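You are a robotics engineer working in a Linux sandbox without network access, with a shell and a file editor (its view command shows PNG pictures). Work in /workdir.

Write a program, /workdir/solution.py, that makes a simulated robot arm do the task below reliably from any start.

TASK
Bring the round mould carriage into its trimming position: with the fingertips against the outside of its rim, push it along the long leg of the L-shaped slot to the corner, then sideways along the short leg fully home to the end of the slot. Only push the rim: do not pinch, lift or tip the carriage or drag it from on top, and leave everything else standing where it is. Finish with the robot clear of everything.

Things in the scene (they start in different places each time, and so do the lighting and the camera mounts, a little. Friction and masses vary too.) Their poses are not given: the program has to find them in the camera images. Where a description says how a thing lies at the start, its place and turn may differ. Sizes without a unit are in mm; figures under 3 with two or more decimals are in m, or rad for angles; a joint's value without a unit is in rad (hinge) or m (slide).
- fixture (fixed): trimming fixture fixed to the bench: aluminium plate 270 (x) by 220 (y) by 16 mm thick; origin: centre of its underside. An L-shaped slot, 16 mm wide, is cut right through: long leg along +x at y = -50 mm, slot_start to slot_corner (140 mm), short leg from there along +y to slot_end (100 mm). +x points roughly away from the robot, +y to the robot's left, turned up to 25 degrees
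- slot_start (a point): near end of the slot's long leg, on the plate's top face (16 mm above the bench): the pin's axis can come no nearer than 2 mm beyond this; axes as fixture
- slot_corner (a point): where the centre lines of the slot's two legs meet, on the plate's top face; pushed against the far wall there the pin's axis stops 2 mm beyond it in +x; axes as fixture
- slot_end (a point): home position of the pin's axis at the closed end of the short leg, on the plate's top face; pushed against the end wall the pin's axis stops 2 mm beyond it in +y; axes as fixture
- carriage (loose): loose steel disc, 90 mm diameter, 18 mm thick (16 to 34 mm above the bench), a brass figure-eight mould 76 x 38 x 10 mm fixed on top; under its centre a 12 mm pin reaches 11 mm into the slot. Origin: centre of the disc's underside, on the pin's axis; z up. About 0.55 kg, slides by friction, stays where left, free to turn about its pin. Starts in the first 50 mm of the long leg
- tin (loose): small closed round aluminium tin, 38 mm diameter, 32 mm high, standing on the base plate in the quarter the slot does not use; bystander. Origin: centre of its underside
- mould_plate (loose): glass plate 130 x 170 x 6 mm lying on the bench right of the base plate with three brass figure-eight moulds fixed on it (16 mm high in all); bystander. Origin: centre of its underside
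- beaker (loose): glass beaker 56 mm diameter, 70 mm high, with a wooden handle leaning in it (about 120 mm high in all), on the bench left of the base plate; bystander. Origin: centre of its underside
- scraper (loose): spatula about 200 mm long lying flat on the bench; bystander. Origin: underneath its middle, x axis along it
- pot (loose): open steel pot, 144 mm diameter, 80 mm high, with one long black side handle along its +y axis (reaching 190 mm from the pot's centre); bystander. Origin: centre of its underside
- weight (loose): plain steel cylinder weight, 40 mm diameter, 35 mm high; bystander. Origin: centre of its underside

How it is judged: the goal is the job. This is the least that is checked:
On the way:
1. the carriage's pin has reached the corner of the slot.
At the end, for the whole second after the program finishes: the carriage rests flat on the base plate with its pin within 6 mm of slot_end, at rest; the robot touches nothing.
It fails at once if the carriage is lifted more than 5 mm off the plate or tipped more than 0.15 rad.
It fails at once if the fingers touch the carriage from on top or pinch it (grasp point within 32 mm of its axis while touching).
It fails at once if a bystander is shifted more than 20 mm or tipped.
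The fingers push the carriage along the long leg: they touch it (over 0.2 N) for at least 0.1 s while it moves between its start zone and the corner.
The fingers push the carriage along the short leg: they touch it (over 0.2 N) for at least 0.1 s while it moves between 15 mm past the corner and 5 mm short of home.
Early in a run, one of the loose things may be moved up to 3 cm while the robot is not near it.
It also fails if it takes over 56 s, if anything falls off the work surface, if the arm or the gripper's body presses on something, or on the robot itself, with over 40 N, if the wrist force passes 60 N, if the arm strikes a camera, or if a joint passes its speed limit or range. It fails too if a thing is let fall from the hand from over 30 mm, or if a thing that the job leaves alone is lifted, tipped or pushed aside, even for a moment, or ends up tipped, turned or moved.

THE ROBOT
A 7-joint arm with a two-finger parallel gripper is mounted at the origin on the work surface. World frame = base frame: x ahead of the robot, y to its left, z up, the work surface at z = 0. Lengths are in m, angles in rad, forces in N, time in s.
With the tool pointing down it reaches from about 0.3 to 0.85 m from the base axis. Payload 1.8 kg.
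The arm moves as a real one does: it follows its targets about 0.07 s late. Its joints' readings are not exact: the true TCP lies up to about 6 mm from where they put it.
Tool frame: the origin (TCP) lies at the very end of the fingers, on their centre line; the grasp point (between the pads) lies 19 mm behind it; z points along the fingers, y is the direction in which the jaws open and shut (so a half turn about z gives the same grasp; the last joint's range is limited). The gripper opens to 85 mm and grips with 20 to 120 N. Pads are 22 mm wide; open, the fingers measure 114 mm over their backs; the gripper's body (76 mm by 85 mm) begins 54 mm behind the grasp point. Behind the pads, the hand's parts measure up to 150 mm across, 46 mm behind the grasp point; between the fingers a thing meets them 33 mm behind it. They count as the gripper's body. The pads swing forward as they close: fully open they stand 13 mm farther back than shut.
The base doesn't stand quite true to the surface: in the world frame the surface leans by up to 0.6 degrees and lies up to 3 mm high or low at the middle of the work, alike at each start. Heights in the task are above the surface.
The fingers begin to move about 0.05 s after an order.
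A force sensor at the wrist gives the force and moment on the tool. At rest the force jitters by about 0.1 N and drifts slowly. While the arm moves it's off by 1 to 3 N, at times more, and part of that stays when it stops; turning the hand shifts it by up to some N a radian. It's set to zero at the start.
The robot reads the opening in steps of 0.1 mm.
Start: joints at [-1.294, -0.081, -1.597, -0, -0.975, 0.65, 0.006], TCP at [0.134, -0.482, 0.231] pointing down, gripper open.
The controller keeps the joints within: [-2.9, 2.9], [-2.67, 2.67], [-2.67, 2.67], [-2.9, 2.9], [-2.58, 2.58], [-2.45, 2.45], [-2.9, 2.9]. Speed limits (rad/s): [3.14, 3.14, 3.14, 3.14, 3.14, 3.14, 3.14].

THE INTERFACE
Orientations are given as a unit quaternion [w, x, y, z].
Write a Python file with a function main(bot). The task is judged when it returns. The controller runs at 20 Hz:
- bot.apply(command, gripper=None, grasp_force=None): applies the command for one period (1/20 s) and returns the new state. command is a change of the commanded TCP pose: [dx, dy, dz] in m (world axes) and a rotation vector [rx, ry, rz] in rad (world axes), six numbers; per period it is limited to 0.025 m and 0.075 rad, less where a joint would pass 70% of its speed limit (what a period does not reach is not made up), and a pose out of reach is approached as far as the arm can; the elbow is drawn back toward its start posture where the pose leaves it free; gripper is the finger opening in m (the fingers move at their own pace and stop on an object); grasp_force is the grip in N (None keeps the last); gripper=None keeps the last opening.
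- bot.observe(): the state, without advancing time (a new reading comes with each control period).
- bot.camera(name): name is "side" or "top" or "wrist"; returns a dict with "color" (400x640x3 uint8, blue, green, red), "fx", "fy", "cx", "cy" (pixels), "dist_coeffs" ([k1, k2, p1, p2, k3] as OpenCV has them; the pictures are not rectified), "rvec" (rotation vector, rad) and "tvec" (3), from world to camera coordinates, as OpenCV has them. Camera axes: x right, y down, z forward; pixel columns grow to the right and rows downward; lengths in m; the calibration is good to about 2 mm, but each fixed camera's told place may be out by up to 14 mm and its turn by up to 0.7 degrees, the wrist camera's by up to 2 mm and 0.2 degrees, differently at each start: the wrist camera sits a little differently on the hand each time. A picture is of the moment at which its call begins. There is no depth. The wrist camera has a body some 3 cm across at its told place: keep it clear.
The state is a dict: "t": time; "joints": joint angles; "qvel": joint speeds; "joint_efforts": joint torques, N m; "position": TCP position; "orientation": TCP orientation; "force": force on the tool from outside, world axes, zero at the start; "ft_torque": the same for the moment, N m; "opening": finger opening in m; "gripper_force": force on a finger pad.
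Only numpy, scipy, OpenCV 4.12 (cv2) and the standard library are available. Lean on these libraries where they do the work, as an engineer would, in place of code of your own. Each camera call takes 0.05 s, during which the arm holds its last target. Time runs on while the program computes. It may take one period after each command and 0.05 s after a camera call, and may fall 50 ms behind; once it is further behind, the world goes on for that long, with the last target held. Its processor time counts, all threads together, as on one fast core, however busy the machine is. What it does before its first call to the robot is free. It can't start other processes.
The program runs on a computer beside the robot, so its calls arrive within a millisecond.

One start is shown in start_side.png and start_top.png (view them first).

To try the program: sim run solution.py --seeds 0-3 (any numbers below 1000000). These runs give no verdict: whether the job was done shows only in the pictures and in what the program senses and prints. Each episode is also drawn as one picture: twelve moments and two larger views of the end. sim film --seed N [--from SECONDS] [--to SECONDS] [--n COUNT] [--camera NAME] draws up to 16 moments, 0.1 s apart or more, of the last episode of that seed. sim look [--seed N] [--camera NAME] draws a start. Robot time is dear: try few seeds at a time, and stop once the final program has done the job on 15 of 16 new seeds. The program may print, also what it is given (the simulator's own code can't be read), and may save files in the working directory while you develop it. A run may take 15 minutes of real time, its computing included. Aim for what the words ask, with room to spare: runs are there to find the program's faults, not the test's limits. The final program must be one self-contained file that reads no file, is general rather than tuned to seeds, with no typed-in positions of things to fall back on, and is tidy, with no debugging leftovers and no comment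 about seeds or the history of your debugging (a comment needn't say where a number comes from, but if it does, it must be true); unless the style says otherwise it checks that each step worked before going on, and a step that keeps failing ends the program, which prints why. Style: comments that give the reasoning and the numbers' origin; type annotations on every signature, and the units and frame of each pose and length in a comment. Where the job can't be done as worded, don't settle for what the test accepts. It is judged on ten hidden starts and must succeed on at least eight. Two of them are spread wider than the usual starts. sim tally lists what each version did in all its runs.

View /workdir/start_side.png

View /workdir/start_top.png

```bash
cd /workdir; ls -la; sim --help; sim run --help; sim look --help; python3 -V; nproc
```

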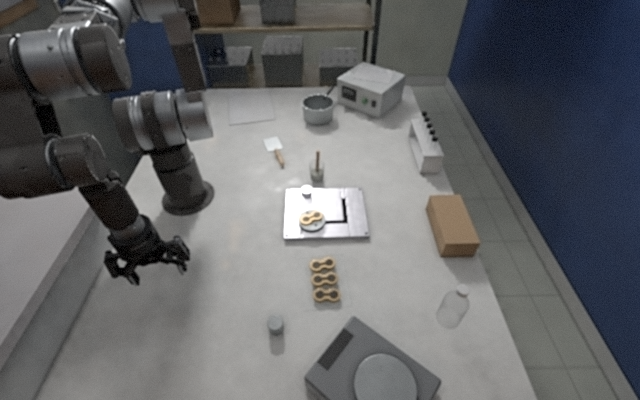

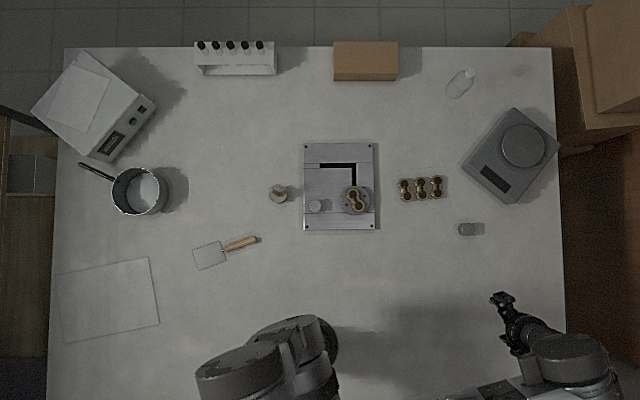

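```text
total 712
drwxr-xr-x  3 agent agent   4096 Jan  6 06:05 .
drwxr-xr-x 23 root  root    4096 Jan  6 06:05 ..
drwxr-xr-x  2 agent agent   4096 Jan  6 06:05 pics
-rw-r--r--  1 agent agent 349273 Jan  1  1970 start_side.png
-rw-r--r--  1 agent agent 363926 Jan  1  1970 start_top.png
usage: sim [-h] {run,look,film,tally} ...

positional arguments:
  {run,look,film,tally}

options:
  -h, --help            show this help message and exit
usage: sim run [-h] [--seeds SEEDS] [--film] program

positional arguments:
  program

options:
  -h, --help     show this help message and exit
  --seeds SEEDS
  --film
usage: sim look [-h] [--seed SEED] [--camera CAMERA]

options:
  -h, --help       show this help message and exit
  --seed SEED
  --camera CAMERA
Python 3.13.15
4
```

```bash
cd /workdir; sim look --seed 1 --camera wrist; for s in 1 2 3 4 5 6; do sim look --seed $s --camera top; done; ls pics; sim tally
```

```text
picture: /workdir/pics/look_1.png
picture: /workdir/pics/look_2.png
picture: /workdir/pics/look_3.png
picture: /workdir/pics/look_4.png
picture: /workdir/pics/look_5.png
picture: /workdir/pics/look_6.png
picture: /workdir/pics/look_7.png
look_1.png
look_2.png
look_3.png
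look_4.png
look_5.png
look_6.png
look_7.png
no runs yet
```

```bash
cd /workdir; python3 -c "
import cv2,numpy as np
ims=[cv2.imread(f'pics/look_{i}.png') for i in range(2,8)]
print([i.shape for i in ims])
cv2.imwrite('m.png',np.vstack([np.hstack(ims[i:i+2]) for i in (0,2,4)]))"
```

View /workdir/m.png

View /workdir/pics/look_1.png

```text
[(400, 640, 3), (400, 640, 3), (400, 640, 3), (400, 640, 3), (400, 640, 3), (400, 640, 3)]
```

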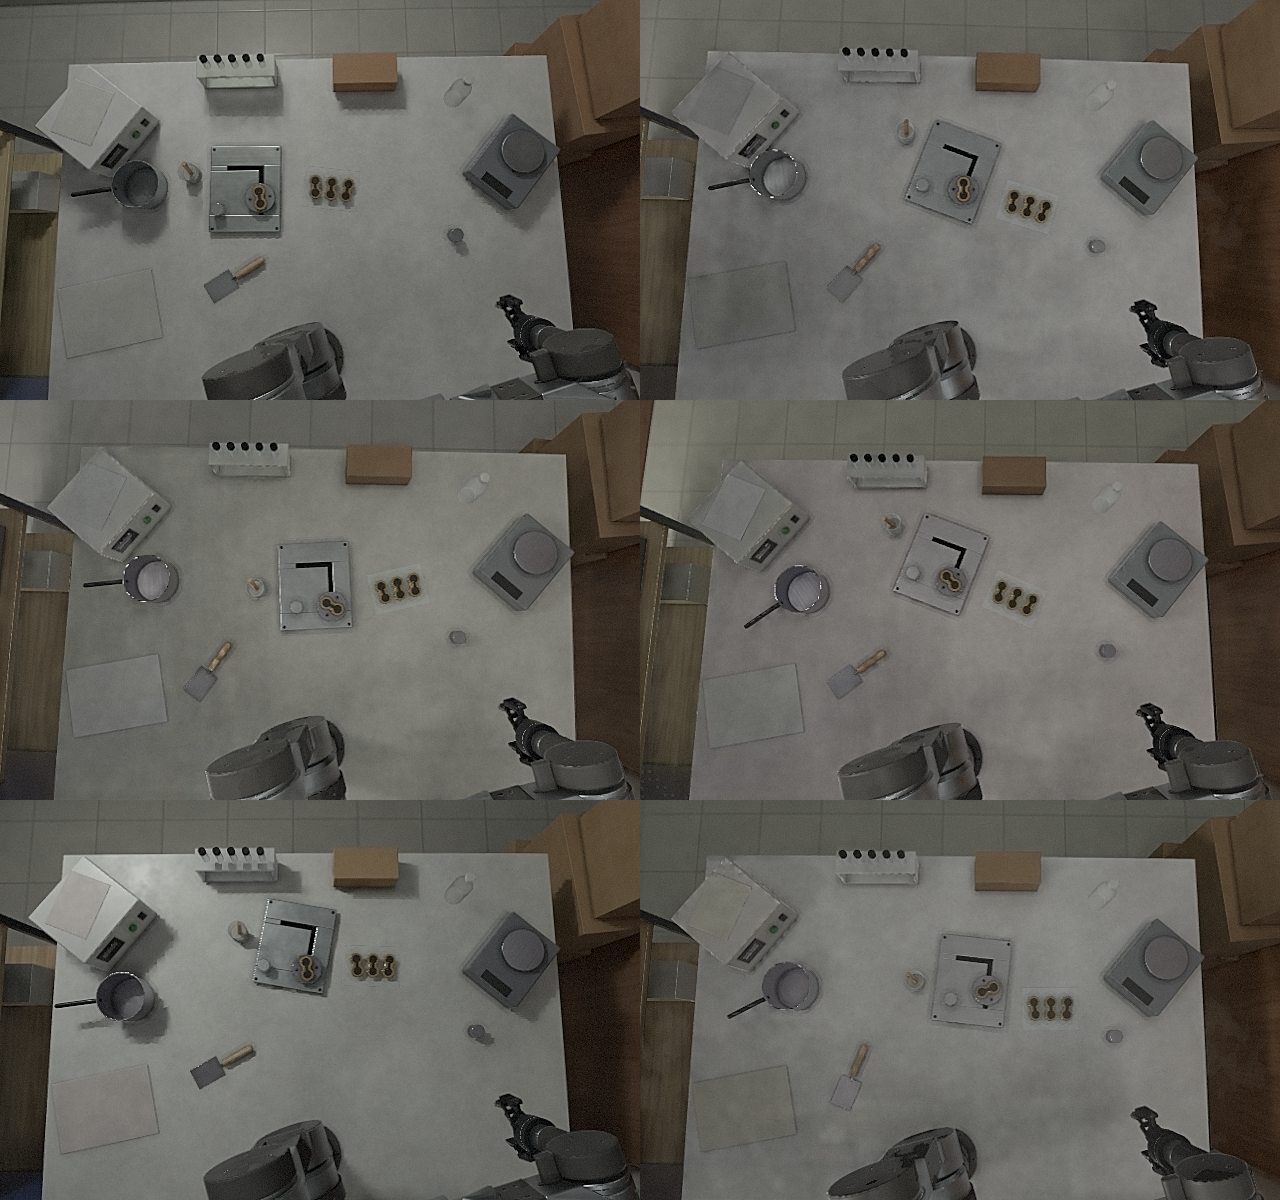

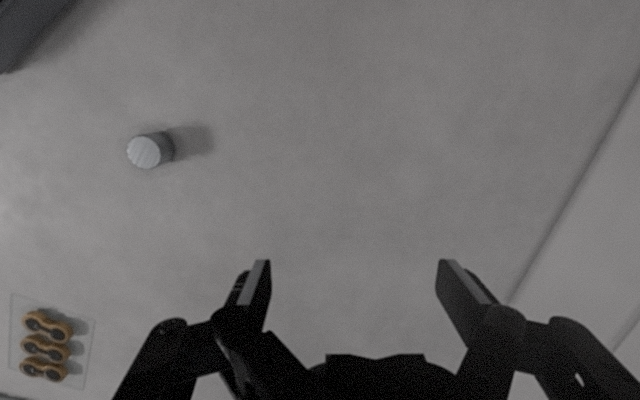

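```bash
cd /workdir; mkdir -p data; cat > probe.py <<'E'
import numpy as np, pickle, cv2, os, time
from scipy.spatial.transform import Rotation as R
def main(bot):
    s=bot.observe(); print(s)
    d={'s':s}
    for n in ('top','side','wrist'):
        c=bot.camera(n); d[n]=c
        Rm=cv2.Rodrigues(np.array(c['rvec'],float))[0]
        print(n,{k:v for k,v in c.items() if k!='color'},'pos',-Rm.T@np.array(c['tvec']))
    q=s['orientation']; Rt=R.from_quat([*q[1:],q[0]]).as_matrix()
    print(Rt); print('cam in tool',Rt.T@(-Rm.T@np.array(c['tvec'])-s['position']),Rt.T@Rm.T)
    pickle.dump(d,open('data/p%d.pkl'%len(os.listdir('data')),'wb'))
E
sim run probe.py --seeds 1; ls data
```

```text
seed 1: ran (1.45 s)
  peaks (forces smoothed over 0.04 s; joint_speed as a share of its limit): {'wrist_N': 0.93, 'joint_speed': 0.01}
  printed:
    {'t': 0.0, 'joints': array([-1.29385875e+00, -7.57897298e-02, -1.60897710e+00,  1.27336835e-03,
           -9.77314833e-01,  6.50440144e-01,  6.19937465e-03]), 'qvel': array([-0.00319999,  0.0197955 , -0.02861443,  0.00674159, -0.00982649,
            0.0100886 ,  0.00126432]), 'joint_efforts': array([ 1.05340129e-01, -3.38600926e+01,  3.69978184e+01, -1.69931928e+00,
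            2.19409805e+00,  1.09524660e-02,  5.88379950e-03]), 'position': array([ 0.13252964, -0.47555619,  0.22221544]), 'orientation': array([-0.00631601,  0.79604701, -0.60515714, -0.0073561 ]), 'force': array([0., 0., 0.]), 'ft_torque': array([ 0.00320827, -0.00734038,  0.00217173]), 'gripper_force': 0.0, 'opening': 0.085407}
    top {'fx': 383.7244714665176, 'fy': 383.7244714665176, 'cx': 324.0701592005936, 'cy': 199.54273929821093, 'dist_coeffs': array([-0.0194954,  0.       ,  0.       ,  0.       ,  0.       ]), 'rvec': array([ 2.13571736, -2.17931333,  0.12191558]), 'tvec': array([-0.0169583 ,  0.46323146,  1.14958678])} pos [ 0.32352858 -0.03156877  1.19614104]
    side {'fx': 341.13357259292525, 'fy': 341.13357259292525, 'cx': 319.7506097440843, 'cy': 200.3482396256445, 'dist_coeffs': array([0.00239998, 0.        , 0.        , 0.        , 0.        ]), 'rvec': array([ 2.35670132, -0.02363377, -0.02609842]), 'tvec': array([-0.47022217,  0.01017316,  1.20620006])} pos [ 0.48455606 -0.84956353  0.84827956]
    wrist {'fx': 289.42469083786733, 'fy': 289.42469083786733, 'cx': 322.75189766251447, 'cy': 200.19901938896624, 'dist_coeffs': array([-0.02041108,  0.        ,  0.        ,  0.        ,  0.        ]), 'rvec': array([-0.41130861,  3.02115671,  0.53594026]), 'tvec': array([0.01839138, 0.41990832, 0.54017487])} pos [ 0.17220919 -0.55416167  0.36290353]
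    [[ 0.26746145 -0.96355998 -0.00406724]
     [-0.96337413 -0.26748989  0.01895887]
     [-0.01935596 -0.0011525  -0.99981199]]
    cam in tool [ 0.08361608 -0.01736959 -0.1423133 ] [[-3.89240966e-04 -9.45520223e-01 -3.25563138e-01]
     [ 9.99999916e-01 -3.25469620e-04 -2.50344145e-04]
     [ 1.30744541e-04 -3.25563208e-01  9.45520270e-01]]
1 run
p0.pkl
```

```bash
cd /workdir; cat > probe.py <<'E'
import numpy as np, pickle, cv2, os, time
from scipy.spatial.transform import Rotation as R
def rect(c,xs,ys,z):
    X,Y=np.meshgrid(xs,ys)
    P=np.stack([X,Y,np.full_like(X,z)],-1).reshape(-1,3)
    K=np.array([[c['fx'],0,c['cx']],[0,c['fy'],c['cy']],[0,0,1]])
    uv=cv2.projectPoints(P,c['rvec'],c['tvec'],K,c['dist_coeffs'])[0].reshape(*X.shape,2).astype(np.float32)
    return cv2.remap(c['color'],uv,None,cv2.INTER_CUBIC)
E
python3 -c "
from probe import *
d=pickle.load(open('data/p0.pkl','rb'))
xs=np.arange(.3,.9,.001);ys=np.arange(.55,-.15,-.001)
cv2.imwrite('m.png',np.hstack([rect(d[n],xs,ys,.016) for n in ('top','side')]))"
```

View /workdir/m.png

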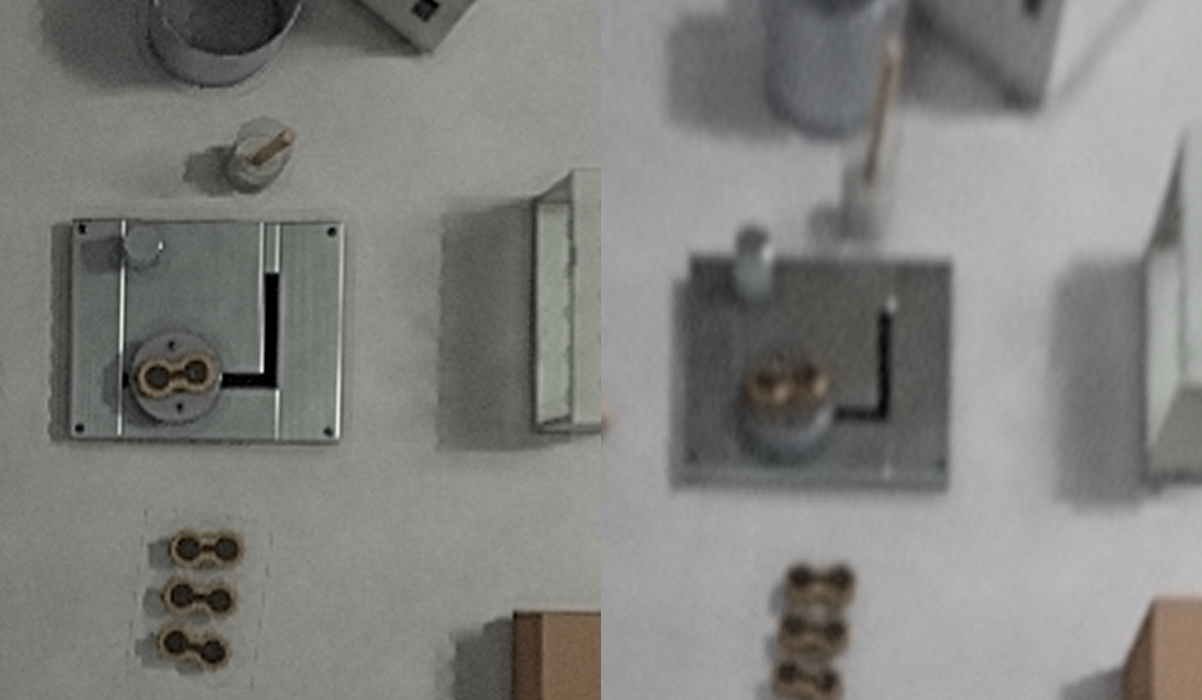

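```bash
cd /workdir; cat >> probe.py <<'E'
def rect2(c,o,yaw,xs,ys,z):
    X,Y=np.meshgrid(xs,ys)
    P=np.stack([X,Y,np.full_like(X,z)],-1).reshape(-1,3)@R.from_euler('z',yaw).as_matrix().T+[o[0],o[1],0]
    p=P@cv2.Rodrigues(c['rvec'])[0].T+c['tvec']; n=p[:,:2]/p[:,2:]; n=n*(1+c['dist_coeffs'][0]*(n**2).sum(1,keepdims=True))
    uv=(n*[c['fx'],c['fy']]+[c['cx'],c['cy']]).reshape(*X.shape,2).astype(np.float32)
    return cv2.remap(c['color'],uv,None,cv2.INTER_LINEAR)
def coarse(c):
    st=.003
    tx=np.arange(-.039,.025,st);ty=np.arange(-.024,.127,st);X,Y=np.meshgrid(tx,ty)
    slot=((abs(X)<=.008)&(Y>-.008)&(Y<.108))|((abs(Y)<=.008)&(X<0))
    T=(~slot).astype(np.float32); T=cv2.GaussianBlur(T,(0,0),.7)
    out=[]
    for yaw in np.radians(np.arange(-39,40,3)):
        xs=np.arange(-.4,.4,st);ys=np.arange(-.5,.5,st)
        g=cv2.cvtColor(rect2(c,(.6,0),yaw,xs,ys,.016),cv2.COLOR_BGR2GRAY).astype(np.float32)
        m=cv2.matchTemplate(np.log(g+20),T,cv2.TM_CCOEFF_NORMED)
        _,v,_,l=cv2.minMaxLoc(m)
        p=R.from_euler('z',yaw).apply([xs[l[0]]-tx[0],ys[l[1]]-ty[0],0])[:2]+[.6,0]
        m[max(0,l[1]-30):l[1]+30,max(0,l[0]-30):l[0]+30]=0
        out.append((v,yaw,p,m.max()))
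    b=max(out,key=lambda o:o[0]); print('coarse',b,max(o[3] for o in out))
    return b[2],b[1]
def main(bot):
    s=bot.observe(); d={'top':bot.camera('top'),'views':[]}
    p,yaw=coarse(d['top']); d['coarse']=(p,yaw)
    s=bot.observe()
    cmd=[s['position'].copy(),R.from_quat(s['orientation'],scalar_first=True)]
    def go(t,y,v=.25):
        Rg=R.from_euler('z',y)*R.from_euler('x',np.pi)
        dp=np.array(t)-cmd[0]; dr=(Rg*cmd[1].inv()).as_rotvec()
        n=int(max(np.linalg.norm(dp)/v,np.linalg.norm(dr)/.7,.3)*20*1.5)
        u=np.linspace(0,1,n+1);u=np.diff(3*u**2-2*u**3)
        for k in u: s=bot.apply(np.r_[dp*k,dr*k],gripper=0.)
        cmd[:]=[np.array(t),Rg]
        for i in range(8): s=bot.apply(np.zeros(6))
        print(round(s['t'],2),'err',np.round((s['position']-t)*1e3,1),np.round((R.from_quat(s['orientation'],scalar_first=True)*Rg.inv()).as_rotvec(),4),np.round(s['joints'],2),np.round(s['force'],1))
        d['views'].append((s,bot.camera('wrist')))
    F=lambda x,y,z:np.r_[p+R.from_euler('z',yaw).apply([x,y,0])[:2],z]
    go(F(-.12,.05,.2),yaw)
    go(F(-.12,.05,.14),yaw)
    go(F(-.15,.0,.09),yaw)
    go(F(-.2,.0,.07),yaw)
    go(F(-.02,.0,.10),yaw+np.pi/2)
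    go(F(0,-.06,.07),yaw+np.pi/2)
    pickle.dump(d,open('data/q%d.pkl'%len(os.listdir('data')),'wb'))
E
python3 -c "
from probe import *
d=pickle.load(open('data/p0.pkl','rb'));t=time.time();coarse(d['top']);print(time.time()-t)
for i in range(2,8):
  d['top']['color']=cv2.imread(f'pics/look_{i}.png');coarse(d['top'])
"; sim run probe.py --seeds 1-2
python3 -c "
from probe import *
for k in (1,2):
  d=pickle.load(open(f'data/q{k}.pkl','rb'));ims=[v[1]['color'] for v in d['views']]
  cv2.imwrite(f'm{k}.png',np.vstack([np.hstack(ims[i:i+2]) for i in (0,2,4)]))"
```

View /workdir/m1.png

View /workdir/m2.png

```text
coarse (0.9183385372161865, np.float64(0.0), array([0.572, 0.169]), np.float32(0.59205073)) 0.59205073
1.0101377964019775
coarse (0.9183385372161865, np.float64(0.0), array([0.572, 0.169]), np.float32(0.59205073)) 0.59205073
coarse (0.9373546838760376, np.float64(-0.3665191429188092), array([ 0.5975279, -0.0622486]), np.float32(0.5262008)) 0.5364827
coarse (0.9351719617843628, np.float64(0.0), array([ 0.575, -0.044]), np.float32(0.6231094)) 0.6231094
coarse (0.9354282021522522, np.float64(-0.4188790204786391), array([ 0.6195783 , -0.02732564]), np.float32(0.5701375)) 0.60314995
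coarse (0.9339929223060608, np.float64(-0.20943951023931956), array([0.69456364, 0.00239137]), np.float32(0.5798816)) 0.5798816
coarse (0.9463513493537903, np.float64(-0.15707963267948966), array([ 0.58180452, -0.10848928]), np.float32(0.56444097)) 0.634068
seed 1: ran (13.89 s, 0.14 s of it while the program computed)
  peaks (forces smoothed over 0.04 s; joint_speed as a share of its limit): {'wrist_N': 2.33, 'joint_speed': 0.25}
  printed:
    coarse (0.9183385372161865, np.float64(0.0), array([0.572, 0.169]), np.float32(0.59205073)) 0.59205073
    5.14 err [ 1.  -6.4  9. ] [-0.0016 -0.019  -0.0001] [ 0.45 -0.09 -1.65 -0.01 -0.96  0.6   0.45] [1.1 3.  0.1]
    6.04 err [ 0.8 -6.4  7.6] [-0.0021 -0.0178  0.0003] [ 0.45 -0.05 -1.74 -0.01 -0.92  0.52  0.45] [1.  2.8 0.4]
    6.94 err [ 2.7 -5.5 10.2] [-0.0007 -0.0238  0.0012] [ 0.38 -0.14 -1.92 -0.01 -0.92  0.42  0.38] [1.  3.6 0.2]
    7.84 err [ 1.3 -6.8  9.6] [-0.0011 -0.0203 -0.0008] [ 0.43 -0.26 -2.06 -0.01 -0.96  0.36  0.43] [0.6 3.4 0.2]
    11.64 err [ 0.9 -6.3  8.6] [ 0.0191 -0.0002  0.    ] [ 0.28  0.2  -1.56  0.02 -0.81  0.56 -1.3 ] [-2.2  4.2 -0.3]
    12.54 err [ 1.6 -7.6  8.9] [ 0.0194 -0.0007 -0.0025] [ 0.17  0.25 -1.57  0.02 -0.78  0.54 -1.41] [-2.4  4.3  0.2]
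seed 2: ran (13.06 s, 0.16 s of it while the program computed)
  peaks (forces smoothed over 0.04 s; joint_speed as a share of its limit): {'wrist_N': 2.42, 'joint_speed': 0.24}
  printed:
    coarse (0.944170355796814, np.float64(-0.3141592653589793), array([ 0.61990628, -0.08112176]), np.float32(0.5292135)) 0.5292135
    4.31 err [ 1.1 -6.6  9.4] [-0.0076 -0.0184 -0.0004] [ 0.01 -0.03 -1.6  -0.01 -0.94  0.62  0.32] [0.2 0.7 0. ]
    5.21 err [ 1.  -6.6  7.9] [-0.0076 -0.0173  0.0007] [ 0.01  0.01 -1.68 -0.01 -0.89  0.54  0.32] [ 0.1  0.4 -0.1]
    6.11 err [ 2.8 -6.6 10.4] [-0.0093 -0.0225  0.0015] [-0.07 -0.07 -1.85 -0.01 -0.89  0.44  0.24] [0.1 0.9 0. ]
    7.01 err [ 1.3 -7.  10.2] [-0.0076 -0.0205 -0.0008] [-0.05 -0.19 -2.   -0.01 -0.93  0.38  0.27] [0.1 0.8 0. ]
    10.81 err [ 0.9 -6.5  8.9] [ 0.0189 -0.0064  0.    ] [-0.14  0.29 -1.47  0.02 -0.78  0.6  -1.4 ] [-1.2  1.4 -0.3]
    11.71 err [ 1.3 -7.8  9. ] [ 0.0191 -0.0072 -0.002 ] [-0.25  0.35 -1.45  0.02 -0.75  0.58 -1.51] [-1.   0.9  0.2]
seed 1 drawn, picture: /workdir/pics/film_3_1.png
seed 2 drawn, picture: /workdir/pics/film_3_2.png
2 run
```

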